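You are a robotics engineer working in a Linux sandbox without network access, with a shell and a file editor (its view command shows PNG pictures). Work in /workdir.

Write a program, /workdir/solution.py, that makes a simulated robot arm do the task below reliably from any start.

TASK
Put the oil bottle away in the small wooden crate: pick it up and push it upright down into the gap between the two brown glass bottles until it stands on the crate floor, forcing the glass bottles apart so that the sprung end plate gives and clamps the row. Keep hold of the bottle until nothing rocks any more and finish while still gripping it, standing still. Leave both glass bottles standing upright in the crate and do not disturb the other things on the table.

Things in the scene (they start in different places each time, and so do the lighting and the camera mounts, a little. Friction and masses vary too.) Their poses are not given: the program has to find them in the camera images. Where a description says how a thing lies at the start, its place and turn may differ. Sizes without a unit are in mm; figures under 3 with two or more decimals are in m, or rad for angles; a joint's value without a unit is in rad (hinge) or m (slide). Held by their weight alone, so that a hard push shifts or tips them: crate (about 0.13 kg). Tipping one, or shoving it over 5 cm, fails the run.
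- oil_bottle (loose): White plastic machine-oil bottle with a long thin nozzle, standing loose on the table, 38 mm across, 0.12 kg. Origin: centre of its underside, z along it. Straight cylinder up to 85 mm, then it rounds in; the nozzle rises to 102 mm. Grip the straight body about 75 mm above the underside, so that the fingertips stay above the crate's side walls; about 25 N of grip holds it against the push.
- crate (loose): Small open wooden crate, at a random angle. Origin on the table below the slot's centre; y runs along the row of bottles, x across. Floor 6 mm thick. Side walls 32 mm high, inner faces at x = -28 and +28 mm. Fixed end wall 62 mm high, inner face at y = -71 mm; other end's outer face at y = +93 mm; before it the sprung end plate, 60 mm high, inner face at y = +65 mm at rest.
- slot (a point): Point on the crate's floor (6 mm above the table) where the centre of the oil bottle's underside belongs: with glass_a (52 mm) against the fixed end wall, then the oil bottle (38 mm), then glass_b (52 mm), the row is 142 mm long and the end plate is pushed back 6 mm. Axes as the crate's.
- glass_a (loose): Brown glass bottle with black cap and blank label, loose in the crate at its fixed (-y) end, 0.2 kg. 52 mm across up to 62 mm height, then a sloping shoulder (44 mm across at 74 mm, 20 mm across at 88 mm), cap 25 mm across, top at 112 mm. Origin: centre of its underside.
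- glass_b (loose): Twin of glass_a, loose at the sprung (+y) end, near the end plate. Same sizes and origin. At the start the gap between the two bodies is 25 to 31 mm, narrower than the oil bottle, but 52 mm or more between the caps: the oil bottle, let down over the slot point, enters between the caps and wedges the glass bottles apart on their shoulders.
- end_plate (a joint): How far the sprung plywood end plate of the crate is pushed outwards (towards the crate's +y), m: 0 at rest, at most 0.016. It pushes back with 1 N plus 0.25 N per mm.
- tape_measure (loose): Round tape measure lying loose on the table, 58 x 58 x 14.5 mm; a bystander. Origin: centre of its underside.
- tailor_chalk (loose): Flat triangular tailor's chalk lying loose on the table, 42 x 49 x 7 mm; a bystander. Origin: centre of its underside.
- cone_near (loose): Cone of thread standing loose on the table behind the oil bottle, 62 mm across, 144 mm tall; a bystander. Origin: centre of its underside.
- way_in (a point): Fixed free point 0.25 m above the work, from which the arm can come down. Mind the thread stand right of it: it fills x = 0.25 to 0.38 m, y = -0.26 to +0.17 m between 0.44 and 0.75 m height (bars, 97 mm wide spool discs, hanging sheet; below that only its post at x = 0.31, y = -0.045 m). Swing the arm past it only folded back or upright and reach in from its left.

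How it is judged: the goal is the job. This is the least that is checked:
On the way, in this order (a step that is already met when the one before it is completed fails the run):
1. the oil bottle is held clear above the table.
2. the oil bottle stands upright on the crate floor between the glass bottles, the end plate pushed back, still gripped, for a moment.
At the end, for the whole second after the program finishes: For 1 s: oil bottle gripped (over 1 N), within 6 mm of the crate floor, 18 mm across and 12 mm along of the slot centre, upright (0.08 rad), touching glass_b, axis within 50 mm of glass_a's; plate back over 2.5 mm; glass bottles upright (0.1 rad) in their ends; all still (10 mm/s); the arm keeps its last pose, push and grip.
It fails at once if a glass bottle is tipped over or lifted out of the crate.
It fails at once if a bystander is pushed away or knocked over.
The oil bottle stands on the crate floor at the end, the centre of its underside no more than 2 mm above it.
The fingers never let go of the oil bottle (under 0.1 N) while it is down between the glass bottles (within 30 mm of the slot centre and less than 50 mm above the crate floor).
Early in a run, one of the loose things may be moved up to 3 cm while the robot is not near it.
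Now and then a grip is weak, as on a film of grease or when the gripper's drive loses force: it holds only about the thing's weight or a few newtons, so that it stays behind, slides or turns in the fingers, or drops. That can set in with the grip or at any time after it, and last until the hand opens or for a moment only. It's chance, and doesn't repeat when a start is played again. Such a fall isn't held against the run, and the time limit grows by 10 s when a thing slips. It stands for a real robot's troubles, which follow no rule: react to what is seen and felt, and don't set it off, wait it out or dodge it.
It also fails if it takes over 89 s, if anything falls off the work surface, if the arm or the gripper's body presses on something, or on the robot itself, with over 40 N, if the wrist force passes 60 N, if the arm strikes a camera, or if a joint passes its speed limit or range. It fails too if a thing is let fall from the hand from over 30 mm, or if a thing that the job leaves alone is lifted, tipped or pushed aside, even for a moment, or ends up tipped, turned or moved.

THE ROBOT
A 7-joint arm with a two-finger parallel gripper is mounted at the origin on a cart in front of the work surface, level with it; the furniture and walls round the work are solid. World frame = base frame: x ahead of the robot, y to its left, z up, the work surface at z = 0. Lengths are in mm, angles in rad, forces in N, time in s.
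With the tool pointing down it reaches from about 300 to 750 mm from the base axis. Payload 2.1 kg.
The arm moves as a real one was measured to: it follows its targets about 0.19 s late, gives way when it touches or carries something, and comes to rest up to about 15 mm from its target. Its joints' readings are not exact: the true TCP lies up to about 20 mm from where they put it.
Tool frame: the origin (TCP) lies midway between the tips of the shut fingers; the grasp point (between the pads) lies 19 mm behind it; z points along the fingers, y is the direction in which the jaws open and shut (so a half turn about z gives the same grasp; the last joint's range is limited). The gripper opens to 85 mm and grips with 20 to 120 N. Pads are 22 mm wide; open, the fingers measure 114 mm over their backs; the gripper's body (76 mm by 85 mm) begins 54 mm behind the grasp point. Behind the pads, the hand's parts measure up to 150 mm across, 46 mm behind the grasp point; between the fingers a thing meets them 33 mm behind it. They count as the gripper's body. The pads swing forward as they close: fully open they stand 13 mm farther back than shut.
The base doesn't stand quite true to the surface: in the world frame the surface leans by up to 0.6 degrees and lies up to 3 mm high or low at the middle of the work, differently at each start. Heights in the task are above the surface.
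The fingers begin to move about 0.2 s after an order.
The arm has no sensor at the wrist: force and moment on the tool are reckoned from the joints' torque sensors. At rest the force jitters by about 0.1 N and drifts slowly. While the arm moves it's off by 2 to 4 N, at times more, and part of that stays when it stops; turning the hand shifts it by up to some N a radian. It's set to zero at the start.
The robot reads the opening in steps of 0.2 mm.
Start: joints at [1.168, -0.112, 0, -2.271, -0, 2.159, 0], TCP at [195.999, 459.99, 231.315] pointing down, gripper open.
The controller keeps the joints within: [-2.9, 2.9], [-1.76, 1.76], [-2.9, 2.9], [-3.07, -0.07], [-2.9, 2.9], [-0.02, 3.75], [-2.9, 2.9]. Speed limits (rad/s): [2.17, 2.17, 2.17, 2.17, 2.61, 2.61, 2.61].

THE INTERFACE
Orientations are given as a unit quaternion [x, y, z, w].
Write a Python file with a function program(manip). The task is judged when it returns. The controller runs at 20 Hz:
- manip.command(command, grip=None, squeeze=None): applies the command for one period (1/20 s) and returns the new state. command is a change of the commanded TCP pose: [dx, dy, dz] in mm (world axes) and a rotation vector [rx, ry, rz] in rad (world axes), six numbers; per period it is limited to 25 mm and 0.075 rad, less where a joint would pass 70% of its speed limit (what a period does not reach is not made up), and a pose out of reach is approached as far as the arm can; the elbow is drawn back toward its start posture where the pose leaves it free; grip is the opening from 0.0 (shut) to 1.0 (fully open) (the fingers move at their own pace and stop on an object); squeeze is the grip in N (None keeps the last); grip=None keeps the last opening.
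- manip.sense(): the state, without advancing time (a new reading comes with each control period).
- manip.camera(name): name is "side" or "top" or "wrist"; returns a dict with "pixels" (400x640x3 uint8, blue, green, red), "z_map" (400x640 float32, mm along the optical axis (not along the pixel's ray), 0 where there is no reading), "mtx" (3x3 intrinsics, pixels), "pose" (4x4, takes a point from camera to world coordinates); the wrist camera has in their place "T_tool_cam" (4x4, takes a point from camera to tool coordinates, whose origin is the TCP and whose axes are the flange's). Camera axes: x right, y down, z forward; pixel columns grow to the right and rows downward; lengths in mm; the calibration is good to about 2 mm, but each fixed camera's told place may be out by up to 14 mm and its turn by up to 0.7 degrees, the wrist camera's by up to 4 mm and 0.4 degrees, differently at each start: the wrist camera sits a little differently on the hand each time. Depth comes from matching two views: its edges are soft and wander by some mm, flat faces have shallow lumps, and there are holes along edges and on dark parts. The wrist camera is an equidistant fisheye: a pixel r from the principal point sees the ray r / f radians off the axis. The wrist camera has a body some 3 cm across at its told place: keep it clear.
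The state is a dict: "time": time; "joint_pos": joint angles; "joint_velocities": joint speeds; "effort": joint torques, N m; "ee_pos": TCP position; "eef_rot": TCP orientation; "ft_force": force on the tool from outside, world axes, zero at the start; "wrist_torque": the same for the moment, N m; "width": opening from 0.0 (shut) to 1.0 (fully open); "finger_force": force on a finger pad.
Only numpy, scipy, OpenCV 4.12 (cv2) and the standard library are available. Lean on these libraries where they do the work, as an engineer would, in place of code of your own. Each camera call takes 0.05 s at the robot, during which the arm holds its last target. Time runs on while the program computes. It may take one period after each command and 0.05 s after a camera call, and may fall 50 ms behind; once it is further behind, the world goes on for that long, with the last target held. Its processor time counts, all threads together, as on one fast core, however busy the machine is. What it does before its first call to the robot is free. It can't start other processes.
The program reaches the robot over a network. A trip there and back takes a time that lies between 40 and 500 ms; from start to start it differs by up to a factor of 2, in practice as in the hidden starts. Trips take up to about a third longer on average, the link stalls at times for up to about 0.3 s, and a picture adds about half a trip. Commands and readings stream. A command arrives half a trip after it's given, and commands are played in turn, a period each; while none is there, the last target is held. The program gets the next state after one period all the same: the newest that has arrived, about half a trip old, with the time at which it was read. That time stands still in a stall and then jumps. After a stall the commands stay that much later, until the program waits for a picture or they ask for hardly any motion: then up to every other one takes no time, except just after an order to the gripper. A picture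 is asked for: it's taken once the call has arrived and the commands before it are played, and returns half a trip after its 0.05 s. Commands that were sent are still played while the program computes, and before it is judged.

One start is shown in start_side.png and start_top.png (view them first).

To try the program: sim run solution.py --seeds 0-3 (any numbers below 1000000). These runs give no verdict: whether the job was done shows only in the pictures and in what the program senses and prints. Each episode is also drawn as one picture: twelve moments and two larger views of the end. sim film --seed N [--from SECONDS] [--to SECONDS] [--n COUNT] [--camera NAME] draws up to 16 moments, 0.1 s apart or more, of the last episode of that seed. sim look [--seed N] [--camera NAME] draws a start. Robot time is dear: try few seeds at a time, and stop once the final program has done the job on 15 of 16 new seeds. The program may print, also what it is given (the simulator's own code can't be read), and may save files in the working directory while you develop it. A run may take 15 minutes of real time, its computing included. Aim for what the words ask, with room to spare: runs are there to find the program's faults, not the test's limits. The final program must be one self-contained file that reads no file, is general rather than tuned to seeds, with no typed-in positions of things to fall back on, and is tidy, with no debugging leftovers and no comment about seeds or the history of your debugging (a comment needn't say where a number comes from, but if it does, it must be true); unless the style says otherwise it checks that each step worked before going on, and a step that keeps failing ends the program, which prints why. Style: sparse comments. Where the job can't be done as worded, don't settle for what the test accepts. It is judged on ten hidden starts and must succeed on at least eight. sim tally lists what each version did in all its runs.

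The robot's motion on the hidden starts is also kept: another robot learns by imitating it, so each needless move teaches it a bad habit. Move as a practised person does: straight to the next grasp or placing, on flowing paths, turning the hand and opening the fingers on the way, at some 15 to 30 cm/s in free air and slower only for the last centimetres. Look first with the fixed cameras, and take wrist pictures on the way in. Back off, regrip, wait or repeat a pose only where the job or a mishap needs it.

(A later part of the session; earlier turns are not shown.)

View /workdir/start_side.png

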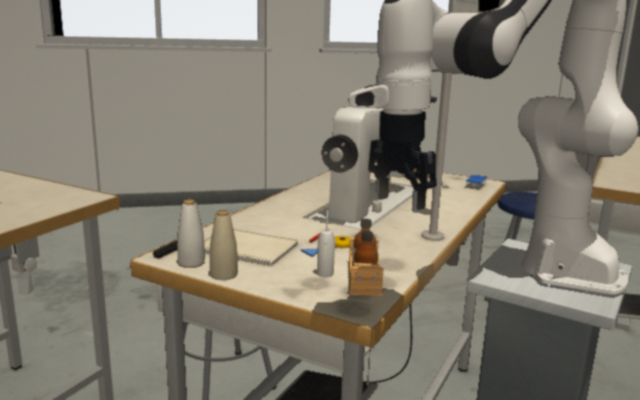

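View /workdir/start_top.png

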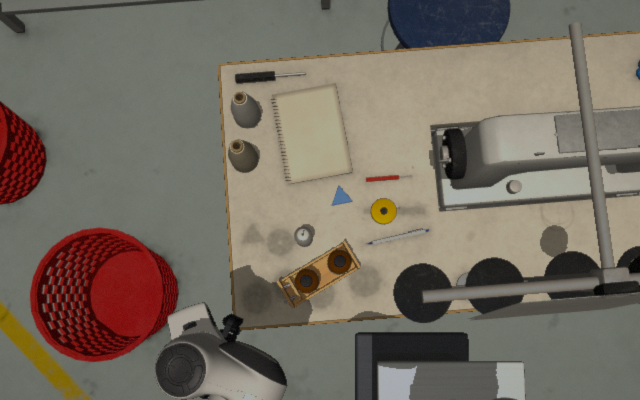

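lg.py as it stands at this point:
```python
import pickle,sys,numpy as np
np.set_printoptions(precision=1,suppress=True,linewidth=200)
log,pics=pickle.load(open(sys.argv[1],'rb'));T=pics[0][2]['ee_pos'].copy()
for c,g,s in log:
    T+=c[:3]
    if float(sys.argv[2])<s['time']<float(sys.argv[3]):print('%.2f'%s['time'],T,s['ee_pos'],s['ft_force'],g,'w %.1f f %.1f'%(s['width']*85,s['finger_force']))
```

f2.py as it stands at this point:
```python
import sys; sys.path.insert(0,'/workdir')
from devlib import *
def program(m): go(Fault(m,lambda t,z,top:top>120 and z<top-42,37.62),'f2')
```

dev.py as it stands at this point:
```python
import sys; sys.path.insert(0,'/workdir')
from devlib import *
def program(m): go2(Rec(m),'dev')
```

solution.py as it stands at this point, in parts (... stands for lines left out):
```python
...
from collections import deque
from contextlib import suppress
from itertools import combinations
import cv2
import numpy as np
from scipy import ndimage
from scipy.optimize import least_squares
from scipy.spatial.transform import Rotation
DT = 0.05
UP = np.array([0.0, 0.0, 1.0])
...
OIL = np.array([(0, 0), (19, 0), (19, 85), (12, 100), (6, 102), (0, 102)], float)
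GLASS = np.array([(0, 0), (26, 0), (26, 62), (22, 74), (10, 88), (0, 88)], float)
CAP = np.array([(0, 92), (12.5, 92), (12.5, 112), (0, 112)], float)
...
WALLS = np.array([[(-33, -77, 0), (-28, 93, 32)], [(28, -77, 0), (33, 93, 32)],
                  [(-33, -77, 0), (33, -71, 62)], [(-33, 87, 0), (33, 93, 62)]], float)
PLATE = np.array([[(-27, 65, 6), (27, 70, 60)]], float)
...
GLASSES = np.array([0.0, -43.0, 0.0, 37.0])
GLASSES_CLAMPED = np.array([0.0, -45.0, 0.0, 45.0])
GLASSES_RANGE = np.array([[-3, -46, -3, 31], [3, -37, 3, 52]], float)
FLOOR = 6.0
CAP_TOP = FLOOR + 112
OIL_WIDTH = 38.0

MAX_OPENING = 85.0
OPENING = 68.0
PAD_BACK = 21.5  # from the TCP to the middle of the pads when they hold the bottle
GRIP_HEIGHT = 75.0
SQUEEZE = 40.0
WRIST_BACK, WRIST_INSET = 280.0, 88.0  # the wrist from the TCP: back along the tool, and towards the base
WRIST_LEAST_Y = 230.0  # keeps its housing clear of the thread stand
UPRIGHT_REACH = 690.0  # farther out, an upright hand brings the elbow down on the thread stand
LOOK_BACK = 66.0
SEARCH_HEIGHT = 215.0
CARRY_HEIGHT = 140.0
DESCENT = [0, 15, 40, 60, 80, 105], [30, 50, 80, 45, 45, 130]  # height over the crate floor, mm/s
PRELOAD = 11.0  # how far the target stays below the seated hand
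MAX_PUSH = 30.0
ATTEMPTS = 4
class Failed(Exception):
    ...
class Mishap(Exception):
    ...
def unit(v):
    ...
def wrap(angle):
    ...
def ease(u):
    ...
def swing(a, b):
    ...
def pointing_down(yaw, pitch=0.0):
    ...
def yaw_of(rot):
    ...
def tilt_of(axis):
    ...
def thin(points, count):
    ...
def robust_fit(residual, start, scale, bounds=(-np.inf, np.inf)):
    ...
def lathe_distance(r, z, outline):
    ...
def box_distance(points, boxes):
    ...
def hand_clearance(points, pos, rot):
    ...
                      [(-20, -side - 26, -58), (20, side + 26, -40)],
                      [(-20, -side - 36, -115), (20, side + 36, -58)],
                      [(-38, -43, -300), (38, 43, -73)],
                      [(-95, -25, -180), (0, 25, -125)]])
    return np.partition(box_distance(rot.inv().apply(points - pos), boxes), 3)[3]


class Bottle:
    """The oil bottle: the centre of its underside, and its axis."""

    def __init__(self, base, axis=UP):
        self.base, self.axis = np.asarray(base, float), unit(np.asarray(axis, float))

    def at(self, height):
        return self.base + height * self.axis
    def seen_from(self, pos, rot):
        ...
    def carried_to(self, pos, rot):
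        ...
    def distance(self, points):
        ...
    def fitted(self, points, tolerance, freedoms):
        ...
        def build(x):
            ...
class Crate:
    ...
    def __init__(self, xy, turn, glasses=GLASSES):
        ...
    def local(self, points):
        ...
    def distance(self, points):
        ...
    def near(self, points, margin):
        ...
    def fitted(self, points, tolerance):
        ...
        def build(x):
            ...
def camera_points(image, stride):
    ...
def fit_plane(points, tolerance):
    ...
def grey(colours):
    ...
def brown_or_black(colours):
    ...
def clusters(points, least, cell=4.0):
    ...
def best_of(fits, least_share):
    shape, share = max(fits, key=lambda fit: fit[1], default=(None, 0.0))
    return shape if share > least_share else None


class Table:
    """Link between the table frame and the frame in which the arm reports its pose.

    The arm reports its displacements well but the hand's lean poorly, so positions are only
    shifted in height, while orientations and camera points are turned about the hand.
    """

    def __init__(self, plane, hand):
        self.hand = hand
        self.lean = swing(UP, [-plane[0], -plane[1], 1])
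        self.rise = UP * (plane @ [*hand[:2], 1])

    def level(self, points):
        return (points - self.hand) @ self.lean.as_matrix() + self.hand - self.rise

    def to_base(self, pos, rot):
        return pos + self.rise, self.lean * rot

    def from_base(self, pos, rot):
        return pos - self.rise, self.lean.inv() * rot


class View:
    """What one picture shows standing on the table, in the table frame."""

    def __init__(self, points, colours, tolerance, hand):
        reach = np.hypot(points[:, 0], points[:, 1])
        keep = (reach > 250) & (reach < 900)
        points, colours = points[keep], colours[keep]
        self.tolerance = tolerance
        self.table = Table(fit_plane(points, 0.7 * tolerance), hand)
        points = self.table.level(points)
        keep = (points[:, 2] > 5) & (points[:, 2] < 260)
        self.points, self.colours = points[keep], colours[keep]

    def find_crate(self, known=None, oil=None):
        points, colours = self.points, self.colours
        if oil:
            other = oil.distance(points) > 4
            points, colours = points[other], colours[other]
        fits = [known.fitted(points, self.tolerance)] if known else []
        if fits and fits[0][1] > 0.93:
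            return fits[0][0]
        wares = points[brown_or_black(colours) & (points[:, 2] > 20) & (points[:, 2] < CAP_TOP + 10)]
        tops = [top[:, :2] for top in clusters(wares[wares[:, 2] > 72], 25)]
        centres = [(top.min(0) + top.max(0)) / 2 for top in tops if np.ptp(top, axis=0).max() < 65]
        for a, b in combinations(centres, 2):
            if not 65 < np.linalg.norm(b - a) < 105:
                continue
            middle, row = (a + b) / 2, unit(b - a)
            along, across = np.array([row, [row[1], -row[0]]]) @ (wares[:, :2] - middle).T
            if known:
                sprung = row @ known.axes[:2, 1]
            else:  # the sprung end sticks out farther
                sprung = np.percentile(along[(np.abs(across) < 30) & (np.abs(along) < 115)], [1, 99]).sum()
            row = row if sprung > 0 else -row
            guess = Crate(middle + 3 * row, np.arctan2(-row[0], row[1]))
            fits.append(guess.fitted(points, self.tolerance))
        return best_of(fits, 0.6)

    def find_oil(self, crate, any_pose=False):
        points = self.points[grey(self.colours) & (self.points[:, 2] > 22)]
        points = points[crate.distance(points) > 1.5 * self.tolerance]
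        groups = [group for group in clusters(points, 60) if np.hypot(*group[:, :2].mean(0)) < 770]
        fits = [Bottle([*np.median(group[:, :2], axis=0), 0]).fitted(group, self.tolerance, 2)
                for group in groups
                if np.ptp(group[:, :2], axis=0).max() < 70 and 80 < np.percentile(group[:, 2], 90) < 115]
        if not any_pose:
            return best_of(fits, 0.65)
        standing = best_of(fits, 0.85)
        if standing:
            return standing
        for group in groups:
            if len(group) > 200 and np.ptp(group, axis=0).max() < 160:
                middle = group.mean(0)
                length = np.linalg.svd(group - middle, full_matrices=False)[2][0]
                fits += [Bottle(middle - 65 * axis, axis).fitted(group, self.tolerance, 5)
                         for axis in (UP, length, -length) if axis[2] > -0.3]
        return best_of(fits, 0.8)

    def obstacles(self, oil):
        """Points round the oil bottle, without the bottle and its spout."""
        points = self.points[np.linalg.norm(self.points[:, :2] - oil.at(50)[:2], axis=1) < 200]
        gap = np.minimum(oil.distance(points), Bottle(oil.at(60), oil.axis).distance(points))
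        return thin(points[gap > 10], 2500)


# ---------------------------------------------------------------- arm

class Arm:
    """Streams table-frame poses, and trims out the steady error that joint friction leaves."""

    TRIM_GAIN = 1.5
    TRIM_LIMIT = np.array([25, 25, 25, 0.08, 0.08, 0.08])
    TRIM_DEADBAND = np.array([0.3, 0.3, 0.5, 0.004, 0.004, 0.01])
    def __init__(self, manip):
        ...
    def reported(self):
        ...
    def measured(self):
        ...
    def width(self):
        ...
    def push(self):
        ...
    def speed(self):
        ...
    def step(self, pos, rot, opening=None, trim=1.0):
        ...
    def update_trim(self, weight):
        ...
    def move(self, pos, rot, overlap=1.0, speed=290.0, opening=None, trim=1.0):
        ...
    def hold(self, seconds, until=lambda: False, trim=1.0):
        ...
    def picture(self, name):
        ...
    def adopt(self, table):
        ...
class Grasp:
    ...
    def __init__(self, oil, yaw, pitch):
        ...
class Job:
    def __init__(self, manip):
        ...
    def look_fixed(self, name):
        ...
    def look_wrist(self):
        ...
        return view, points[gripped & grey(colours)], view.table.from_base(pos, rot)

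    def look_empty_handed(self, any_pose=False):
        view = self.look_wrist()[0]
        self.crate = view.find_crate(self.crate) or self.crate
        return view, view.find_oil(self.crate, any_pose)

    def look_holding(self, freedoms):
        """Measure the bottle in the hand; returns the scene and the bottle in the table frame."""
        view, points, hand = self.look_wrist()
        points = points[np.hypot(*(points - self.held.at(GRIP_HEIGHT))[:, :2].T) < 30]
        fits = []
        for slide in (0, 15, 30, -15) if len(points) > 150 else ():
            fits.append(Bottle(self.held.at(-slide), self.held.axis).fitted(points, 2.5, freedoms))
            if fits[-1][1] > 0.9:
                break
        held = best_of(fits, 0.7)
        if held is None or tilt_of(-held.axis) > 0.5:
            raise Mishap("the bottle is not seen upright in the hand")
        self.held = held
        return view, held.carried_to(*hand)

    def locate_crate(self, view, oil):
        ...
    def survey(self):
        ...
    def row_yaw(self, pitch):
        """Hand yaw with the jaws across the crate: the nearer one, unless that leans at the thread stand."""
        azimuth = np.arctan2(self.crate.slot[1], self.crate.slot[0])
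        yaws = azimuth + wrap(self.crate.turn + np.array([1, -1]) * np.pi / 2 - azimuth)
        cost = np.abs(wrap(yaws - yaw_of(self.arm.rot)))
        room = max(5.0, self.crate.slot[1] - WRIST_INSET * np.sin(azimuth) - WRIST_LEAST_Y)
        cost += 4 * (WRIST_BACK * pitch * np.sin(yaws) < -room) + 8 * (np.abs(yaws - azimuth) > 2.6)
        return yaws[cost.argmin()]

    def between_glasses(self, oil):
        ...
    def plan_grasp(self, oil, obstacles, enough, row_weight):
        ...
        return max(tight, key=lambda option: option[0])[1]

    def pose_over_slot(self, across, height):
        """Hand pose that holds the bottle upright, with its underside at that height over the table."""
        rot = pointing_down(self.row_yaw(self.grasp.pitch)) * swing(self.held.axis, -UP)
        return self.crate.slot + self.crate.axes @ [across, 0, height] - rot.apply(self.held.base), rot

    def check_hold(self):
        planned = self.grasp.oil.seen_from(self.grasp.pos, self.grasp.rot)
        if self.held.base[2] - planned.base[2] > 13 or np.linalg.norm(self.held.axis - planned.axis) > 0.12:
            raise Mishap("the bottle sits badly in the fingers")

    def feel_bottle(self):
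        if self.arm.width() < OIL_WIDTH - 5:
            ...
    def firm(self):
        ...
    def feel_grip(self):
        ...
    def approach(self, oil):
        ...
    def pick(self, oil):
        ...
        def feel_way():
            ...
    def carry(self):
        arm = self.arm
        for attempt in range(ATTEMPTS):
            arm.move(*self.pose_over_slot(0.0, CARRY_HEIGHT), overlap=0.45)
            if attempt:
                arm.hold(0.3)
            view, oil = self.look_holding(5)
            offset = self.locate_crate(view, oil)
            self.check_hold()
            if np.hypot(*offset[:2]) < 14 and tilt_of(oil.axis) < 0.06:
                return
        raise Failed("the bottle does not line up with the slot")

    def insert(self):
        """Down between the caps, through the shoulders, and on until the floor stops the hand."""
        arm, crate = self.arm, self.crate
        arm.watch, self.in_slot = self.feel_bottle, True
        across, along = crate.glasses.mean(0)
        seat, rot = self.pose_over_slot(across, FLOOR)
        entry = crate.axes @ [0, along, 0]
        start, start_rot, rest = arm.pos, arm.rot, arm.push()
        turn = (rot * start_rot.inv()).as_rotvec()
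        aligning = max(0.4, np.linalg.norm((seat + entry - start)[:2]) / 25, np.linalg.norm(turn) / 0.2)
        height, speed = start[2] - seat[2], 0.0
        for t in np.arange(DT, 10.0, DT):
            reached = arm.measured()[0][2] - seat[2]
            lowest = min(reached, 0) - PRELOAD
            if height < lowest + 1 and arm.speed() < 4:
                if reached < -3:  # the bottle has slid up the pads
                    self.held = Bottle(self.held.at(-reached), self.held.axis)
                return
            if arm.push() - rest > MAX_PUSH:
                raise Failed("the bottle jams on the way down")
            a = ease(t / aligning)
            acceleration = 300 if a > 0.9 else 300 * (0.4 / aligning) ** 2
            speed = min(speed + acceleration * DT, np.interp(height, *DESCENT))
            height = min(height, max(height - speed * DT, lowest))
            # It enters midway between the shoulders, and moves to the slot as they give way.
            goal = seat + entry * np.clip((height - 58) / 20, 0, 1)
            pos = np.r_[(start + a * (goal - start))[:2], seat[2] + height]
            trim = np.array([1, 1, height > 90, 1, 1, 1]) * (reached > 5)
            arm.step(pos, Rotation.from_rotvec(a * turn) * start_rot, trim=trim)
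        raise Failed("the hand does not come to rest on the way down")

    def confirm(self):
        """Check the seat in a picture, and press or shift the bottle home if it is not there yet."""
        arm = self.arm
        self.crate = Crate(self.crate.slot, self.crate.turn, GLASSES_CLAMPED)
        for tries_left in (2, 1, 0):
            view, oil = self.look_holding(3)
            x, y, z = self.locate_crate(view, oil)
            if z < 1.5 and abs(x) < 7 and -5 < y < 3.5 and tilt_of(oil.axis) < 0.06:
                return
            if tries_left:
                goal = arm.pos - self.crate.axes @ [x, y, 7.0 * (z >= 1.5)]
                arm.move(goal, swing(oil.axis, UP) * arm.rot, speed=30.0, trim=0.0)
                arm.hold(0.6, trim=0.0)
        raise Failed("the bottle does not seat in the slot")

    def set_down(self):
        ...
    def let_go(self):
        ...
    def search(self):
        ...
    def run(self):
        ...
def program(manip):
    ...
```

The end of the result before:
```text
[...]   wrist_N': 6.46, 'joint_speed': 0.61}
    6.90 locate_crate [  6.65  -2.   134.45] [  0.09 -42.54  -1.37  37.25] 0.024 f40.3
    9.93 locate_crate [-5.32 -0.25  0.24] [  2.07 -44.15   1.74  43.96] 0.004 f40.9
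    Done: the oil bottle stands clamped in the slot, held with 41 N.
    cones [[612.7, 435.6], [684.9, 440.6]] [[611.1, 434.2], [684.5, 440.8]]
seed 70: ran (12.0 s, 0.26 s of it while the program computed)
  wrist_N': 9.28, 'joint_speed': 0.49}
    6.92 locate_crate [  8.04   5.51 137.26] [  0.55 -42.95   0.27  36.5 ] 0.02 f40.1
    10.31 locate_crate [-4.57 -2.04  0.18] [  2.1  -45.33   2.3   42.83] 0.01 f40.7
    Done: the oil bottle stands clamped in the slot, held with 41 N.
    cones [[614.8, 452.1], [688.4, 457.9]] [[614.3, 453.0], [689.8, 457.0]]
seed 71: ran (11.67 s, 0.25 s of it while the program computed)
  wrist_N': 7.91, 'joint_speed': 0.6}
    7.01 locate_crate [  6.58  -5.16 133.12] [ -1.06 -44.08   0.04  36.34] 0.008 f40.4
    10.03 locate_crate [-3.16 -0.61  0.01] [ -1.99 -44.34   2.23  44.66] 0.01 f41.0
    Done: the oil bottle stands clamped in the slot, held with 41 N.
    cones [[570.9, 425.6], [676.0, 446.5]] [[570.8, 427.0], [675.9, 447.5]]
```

```bash
cd /workdir; cat > t7.py <<'E'
exec(open('t5.py').read().split('for f in')[0])
import sys
A=[]
for f in sorted(glob.glob(sys.argv[1]))[-int(sys.argv[2]):]:
    log,pics=pickle.load(open(f,'rb'));m=M();m.st=pics[0][2];j=Job(m)
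    if len(pics)<5 or pics[3][3]['finger_force']<20: continue
    for k,(n,im,a,b,i) in enumerate(pics[:5]):
        m.im,m.after=im,b;j.arm.state=m.st=a;j.arm.states.extend([dict(a,time=a['time']-1)]*3);oil=None
        if n=='top': v=j.look_fixed(n)
        else:
            v,pts,hand=j.look_wrist()
            if k==3: held=Bottle([0,0,53],-UP).fitted(pts,2.5,5)[0];tab=v.table;i0=i;mv=(b['ee_pos']-a['ee_pos'])
            if k>=3: oil=held.carried_to(*hand)
        if k==4: j.crate=Crate(j.crate.slot,j.crate.turn,GLASSES_CLAMPED)
        j.crate=c=v.find_crate(j.crate,oil) or j.crate
        if k==3: c3=c;o3=c.local(oil.base)
    if c.local(oil.base)[2]>10: continue
    tr=np.array([c3.local(held.carried_to(*tab.from_base(s['ee_pos'],Rotation.from_quat(s['eef_rot']))).base) for _,_,s in log[i0:i]])
    ex=[tr[np.argmax(tr[:,2]<h),0]-c3.glasses[:,0].mean() for h in (110,90,78,70,60,40,10)]
    row=np.r_[o3[0],(mv@c3.axes)[0],ex,(c.slot-c3.slot)[:2],((c.slot-c3.slot)@c3.axes)[:2],c.local(oil.base)[0],c.local(oil.base)[0]-c.glasses[:,0].mean()];A.append(row);print(f[-8:-4],row,'%.0f'%np.degrees(c.turn))
print('hover,mv | track 110 90 78 70 60 40 10 | drift world xy | drift crate xy | final, rel');print(np.mean(A,0));print(np.std(A,0))
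E
OMP_NUM_THREADS=1 python3 t7.py 'd/dev_*' 34
```

```text
2792 [ 9.  -0.   4.  -0.5 -2.3 -1.4 -0.6 -1.4 -0.5  2.6  0.8  2.2 -1.7 -1.3 -1.5] 56
2793 [ 3.7 -1.9 -0.8 -3.4 -2.9 -2.  -1.1 -1.7 -1.1 -1.1  4.1  2.5  3.4 -3.9 -5.5] 51
2791 [ 3.  -0.3 -1.5 -3.2 -1.8 -0.5  1.5  1.1  1.6 -2.1  2.2 -1.2  2.8  3.3  3.5] 22
2794 [-5.  -2.4 -3.2 -3.9 -2.2 -0.9  0.1 -0.7  0.2  0.3  1.9  1.7  0.8 -1.5 -0.2] 57
2831 [ 6.1 -0.6 -1.4 -3.  -2.1 -1.  -0.8 -1.3 -0.3 -0.2  3.   2.3  1.9 -2.5 -2.3] 56
2823 [ 3.8 -2.6 -2.1 -3.7 -1.8 -0.6 -0.4 -0.6  0.3  2.6  0.6  1.8 -2.1 -2.3 -1.7] 63
2834 [ 1.2 -3.6 -5.8 -6.8 -4.1 -2.6 -1.  -0.2  0.2  0.3  2.1  1.8  1.2 -0.5 -1.1] 48
2861 [ 4.7 -0.9 -1.4 -3.6 -2.1 -0.8 -0.6 -1.6 -0.9  1.8  2.5  3.1  0.2 -2.1 -2.4] 50
2865 [ 8.6 -0.5  0.5 -2.4 -1.8 -0.8 -0.2 -1.4 -1.4  0.1  3.4  2.5  2.2 -3.3 -4.3] 47
2888 [ 3.5 -0.5 -0.8 -2.2 -1.3 -0.5  0.6  0.3  0.3  2.2 -0.2  1.9 -1.2 -0.1 -0.8] 28
2896 [ 1.1 -0.4 -1.8 -3.  -1.5 -0.5  1.6  1.4  1.6 -0.2  1.7  0.3  1.7  0.9  1. ] 19
2912 [10.8 -0.7  0.9 -1.9 -1.3 -0.2  0.4 -0.  -0.4  1.3  1.6  2.   0.2 -2.2 -2.7] 45
2925 [ 1.3 -0.4 -0.7 -2.6 -0.9  0.7  2.1  1.3  0.9 -1.   2.6  0.4  2.8 -0.2 -1.8] 30
3150 [ 3.2 -1.5 -1.3 -2.8 -2.1 -1.7 -0.6 -0.9  0.3  0.7  1.7  1.8  0.2 -1.3 -0.6] 61
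3148 [ 4.5  0.1 -1.  -2.7 -1.7 -0.3  0.7 -0.6 -0.7  1.4  3.5  3.8  0.4 -3.7 -4.5] 63
3152 [-1.3 -3.  -4.9 -4.4 -1.5 -0.1  2.4  1.4  1.3 -0.2  1.1  0.2  1.1  1.7 -0.1] 22
3154 [ 7.4 -2.6 -2.3 -3.2 -1.2 -0.6  0.7 -0.4  0.2  0.8  3.4  2.   2.8 -1.1 -2.4] 22
3423 [ 4.4 -3.  -3.  -4.2 -2.3 -0.8  0.7 -0.1  0.6  1.2  0.1  1.  -0.7 -0.8 -0.3] 42
3424 [ 6.8 -0.6 -1.1 -3.  -1.5 -0.2  0.2 -0.6  0.   2.3  1.3  2.5 -1.  -2.1 -3.2] 51
3427 [  8.7   0.1   6.7  -2.9  -9.9 -10.3  -8.8  -7.4  -4.9  -0.5   5.4   4.7   2.8  -7.8 -10.1] 63
3455 [ 3.3 -0.3 -1.2 -3.2 -1.9 -0.9  0.6 -0.2  0.3  0.2  0.5  0.5  0.3  1.   0.2] 33
3458 [ 4.7 -0.5 -0.8 -2.5 -1.8 -0.9  0.3 -0.4  0.2  0.1  1.1  0.6  0.9  1.   0.5] 29
3471 [ 4.5 -0.7 -0.1 -3.3 -2.5 -1.3  1.1 -0.2 -0.1  2.2  4.9  5.1  1.8 -4.8 -4.9] 45
3479 [-0.2 -0.6 -0.7 -2.5 -1.4 -0.4  0.9 -0.1  0.1  1.1  2.4  2.2  1.5 -3.  -3.8] 32
3487 [ 5.9 -0.1 -0.9 -2.6 -1.5 -0.5  0.3 -1.  -0.5  2.1  3.5  4.1  0.8 -1.9 -3.7] 48
3495 [ 6.6 -0.6  0.5 -2.2 -1.6 -0.1 -0.2 -1.5 -1.4  2.5  3.3  4.1  0.1 -5.4 -7.3] 52
3498 [ 8.  -1.9 -1.3 -2.6 -0.4 -0.2 -0.3 -1.3 -2.   0.3  3.5  3.2  1.4 -4.5 -6.7] 62
3511 [ 6.6 -0.6 -1.5 -2.9 -1.8 -0.9 -0.6 -1.3 -0.8  1.7  1.4  2.2 -0.3 -3.1 -3.2] 48
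hover,mv | track 110 90 78 70 60 40 10 | drift world xy | drift crate xy | final, rel
[ 4.5 -1.1 -1.  -3.  -2.1 -1.1 -0.  -0.7 -0.2  0.8  2.3  2.1  0.9 -1.8 -2.5]
[3.4 1.1 2.3 1.  1.6 1.9 1.9 1.6 1.2 1.2 1.4 1.4 1.4 2.3 2.8]
```

```bash
cd /workdir; python3 lg.py d/dev_*3427.pkl 6.2 9.0
```

```text
6.24 [394.7 265.2 204.6] [403.6 285.3 197.8] [ 0.5  8.6 -2. ] None w 36.5 f 40.4
6.29 [394.7 265.2 205.1] [402.1 280.  198.3] [ 1.3  8.1 -3. ] None w 36.5 f 40.4
6.35 [394.7 265.2 205.1] [400.4 275.3 199. ] [ 1.   8.  -2.5] None w 36.5 f 40.4
6.39 [394.7 265.2 205.1] [399.3 272.8 199.4] [ 1.   7.5 -2.8] None w 36.5 f 40.4
6.44 [394.7 265.2 205.1] [398.2 271.  200. ] [-1.   5.4 -4.6] None w 36.5 f 40.4
6.49 [394.7 265.2 205.1] [397.9 271.3 201. ] [ 0.8  7.6 -3.8] None w 36.5 f 40.4
6.85 [394.8 265.2 204.3] [397.  271.8 202. ] [ 1.4  7.2 -4.3] None w 36.5 f 40.4
6.89 [395.2 264.3 203. ] [397.  271.8 202. ] [ 1.3  7.3 -4.3] None w 36.5 f 40.4
6.94 [396.2 263.4 200.8] [397.  271.8 202. ] [ 1.3  7.3 -4.3] None w 36.5 f 40.4
6.99 [397.4 262.5 197.9] [397.  271.8 202. ] [ 1.3  7.3 -4.3] None w 36.5 f 40.4
7.05 [398.7 261.5 194.3] [397.  271.8 202. ] [ 1.3  7.3 -4.3] None w 36.5 f 40.4
7.09 [399.6 260.6 189.9] [397.  271.7 202. ] [ 1.4  7.4 -4.2] None w 36.5 f 40.4
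7.15 [400.1 259.8 184.6] [397.  271.6 201.8] [ 1.3  7.5 -4.1] None w 36.5 f 40.4
7.19 [400.2 259.1 178.6] [397.  271.4 201.7] [ 1.2  7.8 -4.3] None w 36.5 f 40.4
7.24 [400.2 258.4 172.1] [397.  271.1 201.6] [ 1.1  7.8 -4.2] None w 36.5 f 40.4
7.30 [400.2 257.7 166.3] [397.  270.6 201.3] [ 0.8  7.8 -4. ] None w 36.5 f 40.4
7.34 [400.2 257.  161.5] [397.  270.4 201. ] [ 0.3  7.9 -3.5] None w 36.5 f 40.4
7.40 [400.2 256.4 157.5] [397.3 270.6 200.1] [ 0.3  7.8 -2.7] None w 36.5 f 40.4
7.44 [400.2 255.8 154.2] [397.6 271.1 198.9] [-1.1  8.2  0.2] None w 36.5 f 40.4
7.50 [400.2 255.1 151.4] [398.  271.7 194.7] [ 0.   7.7 -0.1] None w 36.5 f 40.4
7.53 [400.2 254.3 149.1] [397.9 272.1 191.1] [-0.   8.2 -0.7] None w 36.5 f 40.4
7.60 [400.  253.6 146.9] [397.  272.5 182.3] [-1.1  8.9 -1.6] None w 36.5 f 40.4
7.64 [400.  252.9 144.6] [396.4 272.4 176.4] [-1.9  9.8 -1.5] None w 36.5 f 40.4
7.70 [400.1 252.1 142.4] [396.5 270.4 168. ] [-3.   9.7 -1.7] None w 36.5 f 40.4
7.74 [400.3 251.5 140.1] [396.5 267.7 162.2] [-3.   9.3 -2.6] None w 36.5 f 40.4
7.79 [400.5 251.1 137.9] [396.6 263.8 156. ] [-2.5  8.8 -2.2] None w 36.5 f 40.4
7.84 [400.7 250.9 135.6] [396.7 260.  151. ] [-1.2  7.8 -2.7] None w 36.5 f 40.4
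7.90 [400.8 251.  133.4] [396.9 256.3 146.9] [-1.1  7.5 -2.1] None w 36.5 f 40.4
7.95 [401.  251.4 131.1] [397.1 254.  144.5] [-1.2  7.5 -1.7] None w 36.5 f 40.4
7.99 [401.1 252.  128.9] [397.3 252.7 142.9] [-0.1  7.6 -1.1] None w 36.5 f 40.4
8.04 [401.4 252.5 126.4] [397.5 251.7 141.5] [-0.3  7.7 -1.3] None w 36.5 f 40.4
8.09 [401.6 253.2 123.7] [397.6 251.1 140.1] [-0.9  8.2 -1.1] None w 36.5 f 40.4
8.13 [401.8 253.9 120.8] [397.7 250.9 138.9] [-0.1  8.6 -0.7] None w 36.5 f 40.4
8.20 [402.  254.6 117.7] [397.5 250.8 136.9] [-0.2  8.5 -0.8] None w 36.5 f 40.4
8.24 [402.2 255.3 114.3] [397.3 250.9 135.4] [-0.1  8.8 -0.8] None w 36.5 f 40.4
8.30 [402.4 256.  110.5] [397.1 251.4 133.2] [ 0.3  8.4 -0.5] None w 36.5 f 40.5
8.34 [402.6 256.7 106.6] [397.2 251.7 131.6] [-0.3  8.9  0.6] None w 36.5 f 40.5
8.39 [402.8 257.4 102.8] [397.4 252.1 129.4] [-1.2  9.   1.8] None w 36.5 f 40.5
8.44 [403.  258.1  99.3] [397.  252.4 127. ] [-1.2  8.   1.3] None w 36.5 f 40.5
8.50 [403.2 258.7  96. ] [396.9 252.9 124. ] [-1.4  7.8  0.8] None w 36.5 f 40.5
8.54 [403.5 259.3  93. ] [396.9 253.2 121.5] [-2.   7.3  1. ] None w 36.5 f 40.5
8.59 [403.7 259.9  90. ] [396.9 253.5 118.1] [-2.7  6.7  0.4] None w 36.5 f 40.5
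8.64 [403.9 260.5  87.3] [397.  253.8 114.4] [-2.8  6.   0.4] None w 36.5 f 40.5
8.70 [404.2 261.   84.7] [397.  254.2 109.9] [-3.6  6.5  0.3] None w 36.5 f 40.5
8.73 [404.4 261.5  82.3] [397.1 254.4 107.4] [-4.   6.9 -0. ] None w 36.5 f 40.5
8.80 [404.6 262.   80.1] [397.1 254.8 102.3] [-3.5  6.4  0. ] None w 36.5 f 40.5
8.85 [404.8 262.5  78. ] [397.2 255.1  98.7] [-3.3  6.9 -0.1] None w 36.5 f 40.5
8.89 [405.1 262.9  76. ] [397.3 255.4  95.8] [-3.4  6.8 -0.9] None w 36.5 f 40.5
8.94 [405.3 263.4  74.2] [397.3 255.7  92.5] [-3.1  6.9  0.1] None w 36.5 f 40.5
```

```bash
cd /workdir; python3 - <<'E'
s=open('solution.py').read()
def rep(a,b):
    global s
    assert s.count(a)==1,a
    s=s.replace(a,b)
a=s.index("WRIST_BACK, WRIST_INSET");b=s.index("UPRIGHT_REACH =")
s=s[:a]+'''WRIST_BACK = 280.0  # from the TCP back along the tool to the level of the wrist
DISC, DISC_RADIUS = np.array([298.5, 121.5]), 48.5  # the spool disc at the fixed thread stand's left end
CREEP = np.array([0.005, 0.018, 0.0])  # how the reported position drifts off plumb, per mm of descent
'''+s[b:]
rep('''class Bottle:
''','''def stand_clearance(pos, rot):
    """Gap, seen from above, between the spool disc and the rounded corner of the wrist's housing."""
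    axis = (pos - rot.apply([0, 0, WRIST_BACK]))[:2]
    out = unit(axis)
    offset = np.array([out, [-out[1], out[0]]]) @ (DISC - axis) + [105, 21]
    return np.hypot(*np.minimum(offset, 0)) - 30 - DISC_RADIUS


class Bottle:
''')
a=s.index("        room = max(5.0");b=s.index("        return yaws[cost.argmin()]")
s=s[:a]+'''        upright, *leaning = (stand_clearance(self.crate.slot, pointing_down(*angles))
                             for angles in ((0, 0), (yaws[0], pitch), (yaws[1], pitch)))
        cost += 4 * (np.array(leaning) < min(upright - 3, 12)) + 8 * (np.abs(yaws - azimuth) > 2.6)
'''+s[b:]
rep('''    def check_hold(self):
''','''    def hover_side(self):
        """How far beside the row to hover, where the wrist would touch the thread stand right over it."""
        sides = np.arange(0.0, 26.0, 5.0)
        gaps = np.array([stand_clearance(*self.pose_over_slot(side, CARRY_HEIGHT)) for side in sides])
        return sides[np.argmax(np.minimum(gaps, 10) - 0.3 * sides)]

    def check_hold(self):
''')
rep('''            arm.move(*self.pose_over_slot(0.0, CARRY_HEIGHT), overlap=0.45)
''','''            side = self.hover_side()
            arm.move(*self.pose_over_slot(side, CARRY_HEIGHT), overlap=0.45)
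''')
rep("offset = self.locate_crate(view, oil)\n","offset = self.locate_crate(view, oil) - [side, 0, 0]\n")
rep('''        entry = crate.axes @ [0, along, 0]
        start, start_rot, rest = arm.pos, arm.rot, arm.push()
''','''        start, start_rot, rest = arm.pos, arm.rot, arm.push()
        side, top = self.hover_side(), start[2] - seat[2]

        def path(height):
            # In line by the shoulders, midway between them, and on to the slot as they give way.
            aside = np.interp(height, [80, 108], [0, side]), np.interp(height, [58, 78], [0, along]), height
            return seat + crate.axes @ aside + CREEP * (top - max(height, 0))

''')
rep("np.linalg.norm((seat + entry - start)[:2]) / 25","np.linalg.norm(path(top) - start) / 25")
rep("height, speed = start[2] - seat[2], 0.0","height, speed = top, 0.0")
rep('''            # It enters midway between the shoulders, and moves to the slot as they give way.
            goal = seat + entry * np.clip((height - 58) / 20, 0, 1)
            pos = np.r_[(start + a * (goal - start))[:2], seat[2] + height]
''','''            pos = path(height) + (1 - a) * (start - path(top))
''')
rep("TRIM_LIMIT = np.array([25, 25, 25, 0.08, 0.08, 0.08])","TRIM_LIMIT = np.array([8, 8, 8, 0.04, 0.04, 0.04])")
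# a bottle that has slid up to the palm hides behind the cap
rep('''            view, oil = self.look_holding(3)
''','''            view, oil = self.look_holding(3, trust_feel=True)
''')
rep('''    def look_holding(self, freedoms):
        """Measure the bottle in the hand; returns the scene and the bottle in the table frame."""
''','''    def look_holding(self, freedoms, trust_feel=False):
        """Measure the bottle in the hand; returns the scene and the bottle in the table frame."""
''')
rep('''        held = best_of(fits, 0.7)
''','''        held = best_of(fits, 0.7)
        if trust_feel and self.held.at(OIL[-1, 1])[2] < HIDDEN_BEYOND:
            held = self.held
''')
rep("PAD_BACK = 21.5","HIDDEN_BEYOND = -60.0  # tool z behind which the hand hides the bottle's top from the camera\nPAD_BACK = 21.5")
s=s.replace("look_holding(3, trust_feel=True)","look_holding(3)").replace("freedoms, trust_feel=False)","freedoms)").replace("if trust_feel and self.held.at","if self.in_slot and self.held.at")
open('solution.py','w').write(s)
E
python3 - <<'E'
from solution import *
for p in ((395,265),(398,271),(457,241),(352,278),(361,299),(460,255),(335,314)): print(p,stand_clearance(np.r_[p,0.],pointing_down(2)).round())
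E
sim run f2.py --seeds 31 | cut -c1-150;  sim run dev.py --seeds 60,22,15,8,69,70,66,43 > o3.txt; grep -E "^seed.*(ran|stop)|peaks|Mishap|Stopped|Done|locate" o3.txt | cut -c1-150 | sed 's/.*wrist_N/  wrist_N/'; OMP_NUM_THREADS=1 python3 t7.py 'd/dev_*' 8
```

```text
(395, 265) -8.0
(398, 271) -1.0
(457, 241) 13.0
(352, 278) -2.0
(361, 299) 16.0
(460, 255) 24.0
(335, 314) 30.0
seed 31: ran (13.65 s, 0.12 s of it while the program computed)
  peaks (forces smoothed over 0.04 s; joint_speed as a share of its limit): {'wrist_N': 5.3, 'joint_speed': 0.55}
  printed:
    0.53 look_empty_handed [502.86 445.92   0.  ] [0. 0. 1.] f0.0
    3.37 look_empty_handed [491.97 446.17   0.  ] [0. 0. 1.] f0.0
    4.82 pick f40.4
    6.77 look_holding [-1.28 -2.09 53.41] [ 0.01 -0.   -1.  ] f40.4
    6.77 locate_crate [  3.62   2.23 132.95] [ -0.11 -42.85   1.45  37.92] 0.017 f40.4
    6.77 carry f40.4
    FAULT 7.7083 [456.51 336.17 160.07]
    11.92 insert f0.8
    12.22 look_holding [-1.14 -2.14 27.69] [ 0.01 -0.   -1.  ] f0.9
    12.22 locate_crate [-4.84 -2.56  0.5 ] [  1.17 -44.92   0.    45.  ] 0.005 f0.9
    12.22 confirm f0.9
    Done: the oil bottle stands clamped in the slot, held with 1 N.
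    /workdir/d/f2_1799215484503_3660.pkl
seed 31 drawn, picture: /workdir/pics/film_103_31.png
1 run
seed 60: ran (11.81 s, 0.2 s of it while the program computed)
  wrist_N': 8.63, 'joint_speed': 0.57}
    6.79 locate_crate [ 25.79   8.12 132.27] [  1.12 -42.83   0.46  36.33] 0.025 f40.4
    10.06 locate_crate [-0.17 -1.05 -0.02] [ -0.78 -44.96   1.09  44.33] 0.006 f41.2
    Done: the oil bottle stands clamped in the slot, held with 41 N.
seed 22: ran (12.96 s, 0.21 s of it while the program computed)
  wrist_N': 5.78, 'joint_speed': 0.48}
    8.00 locate_crate [ -0.96   5.2  135.14] [ -0.43 -41.29  -1.45  36.74] 0.026 f40.1
    11.26 locate_crate [ 1.27 -1.71 -0.3 ] [  2.3  -45.15  -0.87  43.37] 0.006 f40.6
    Done: the oil bottle stands clamped in the slot, held with 41 N.
seed 15: ran (12.47 s, 0.21 s of it while the program computed)
  wrist_N': 9.29, 'joint_speed': 0.5}
    6.79 locate_crate [ 31.31   6.06 135.41] [  0.18 -45.01   0.3   37.54] 0.037 f40.1
    10.77 locate_crate [ 1.19 -0.22  0.1 ] [  0.07 -44.2    2.99  44.22] 0.01 f41.3
    Done: the oil bottle stands clamped in the slot, held with 41 N.
seed 8: ran (12.08 s, 0.23 s of it while the program computed)
  wrist_N': 8.39, 'joint_speed': 0.6}
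    7.28 locate_crate [ 18.94   3.35 132.69] [  1.16 -43.91  -1.35  35.74] 0.029 f40.0
    10.38 locate_crate [-0.44 -1.57 -0.16] [  2.31 -45.51   2.8   43.27] 0.004 f40.8
    Done: the oil bottle stands clamped in the slot, held with 41 N.
seed 69: ran (11.61 s, 0.24 s of it while the program computed)
  wrist_N': 7.79, 'joint_speed': 0.61}
    6.88 locate_crate [  6.59  -2.57 134.47] [ -0.21 -42.77  -1.46  37.04] 0.02 f40.3
    9.92 locate_crate [-4.11 -1.52  0.29] [  1.91 -45.53   0.14  43.49] 0.005 f40.9
    Done: the oil bottle stands clamped in the slot, held with 41 N.
seed 70: ran (11.97 s, 0.3 s of it while the program computed)
  wrist_N': 7.92, 'joint_speed': 0.49}
    6.88 locate_crate [  8.49   5.88 137.29] [  0.25 -42.89   1.19  36.9 ] 0.023 f40.1
    10.27 locate_crate [-0.23 -1.57  0.21] [ -2.01 -45.06   2.46  43.52] 0.009 f40.8
    Done: the oil bottle stands clamped in the slot, held with 41 N.
seed 66: ran (12.03 s, 0.26 s of it while the program computed)
  wrist_N': 8.41, 'joint_speed': 0.62}
    7.12 locate_crate [  4.97   0.94 133.67] [ -0.11 -43.1    0.66  37.04] 0.029 f40.1
    10.30 locate_crate [-0.78 -1.53  0.08] [  2.48 -45.67   1.96  43.48] 0.004 f40.9
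    Done: the oil bottle stands clamped in the slot, held with 41 N.
seed 43: ran (12.65 s, 0.25 s of it while the program computed)
  wrist_N': 6.8, 'joint_speed': 0.39}
    7.60 locate_crate [ -4.86  -2.69 137.93] [ -0.19 -44.91  -0.31  36.44] 0.017 f40.5
    10.96 locate_crate [ 1.15 -0.03  0.24] [ -1.47 -44.    -2.46  45.15] 0.008 f41.0
    Done: the oil bottle stands clamped in the slot, held with 41 N.
3687 [18.9 -0.2 11.4  1.  -0.7  0.6  1.2 -0.1  0.7 -0.4  2.4  1.7  1.8 -0.5 -3.1] 55
3682 [25.8 -1.6 11.1 -1.4 -1.6 -0.4  0.9  0.3  1.2  0.8  2.3  2.4  0.3 -0.1 -0.3] 64
3685 [31.3 -0.4 -0.5 -2.7 -1.1  0.6  3.1  2.1  1.6  0.3  3.1  1.3  2.8  1.2 -0.3] 21
3683 [-1.  -3.5 -5.5 -4.6 -1.3  0.8  2.4  2.4  2.5 -1.   1.2  0.2  1.6  1.4  0.7] 49
3714 [ 6.6 -0.6  1.  -1.2 -0.3  1.2  1.4  0.2  1.1  2.2  4.5  4.9  1.  -4.1 -5.1] 51
3717 [ 8.5 -2.  -0.6 -1.7  0.3  1.8  1.8  1.2  2.1  0.6  3.4  3.3  1.1 -0.2 -0.4] 62
3720 [ 5.  -0.6  0.2 -2.4 -1.3  0.   2.5  1.5  1.7  0.7  3.8  3.3  2.1 -0.9 -3.1] 47
3728 [-4.9 -1.7 -2.7 -3.  -1.5  0.4  1.8  1.7  2.7  2.   0.5  1.5 -1.4  1.2  3.2] 56
hover,mv | track 110 90 78 70 60 40 10 | drift world xy | drift crate xy | final, rel
[11.3 -1.3  1.8 -2.  -1.   0.6  1.9  1.1  1.7  0.6  2.6  2.3  1.2 -0.3 -1.1]
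[12.   1.   5.8  1.5  0.6  0.6  0.7  0.9  0.7  1.   1.3  1.4  1.2  1.7  2.4]
```

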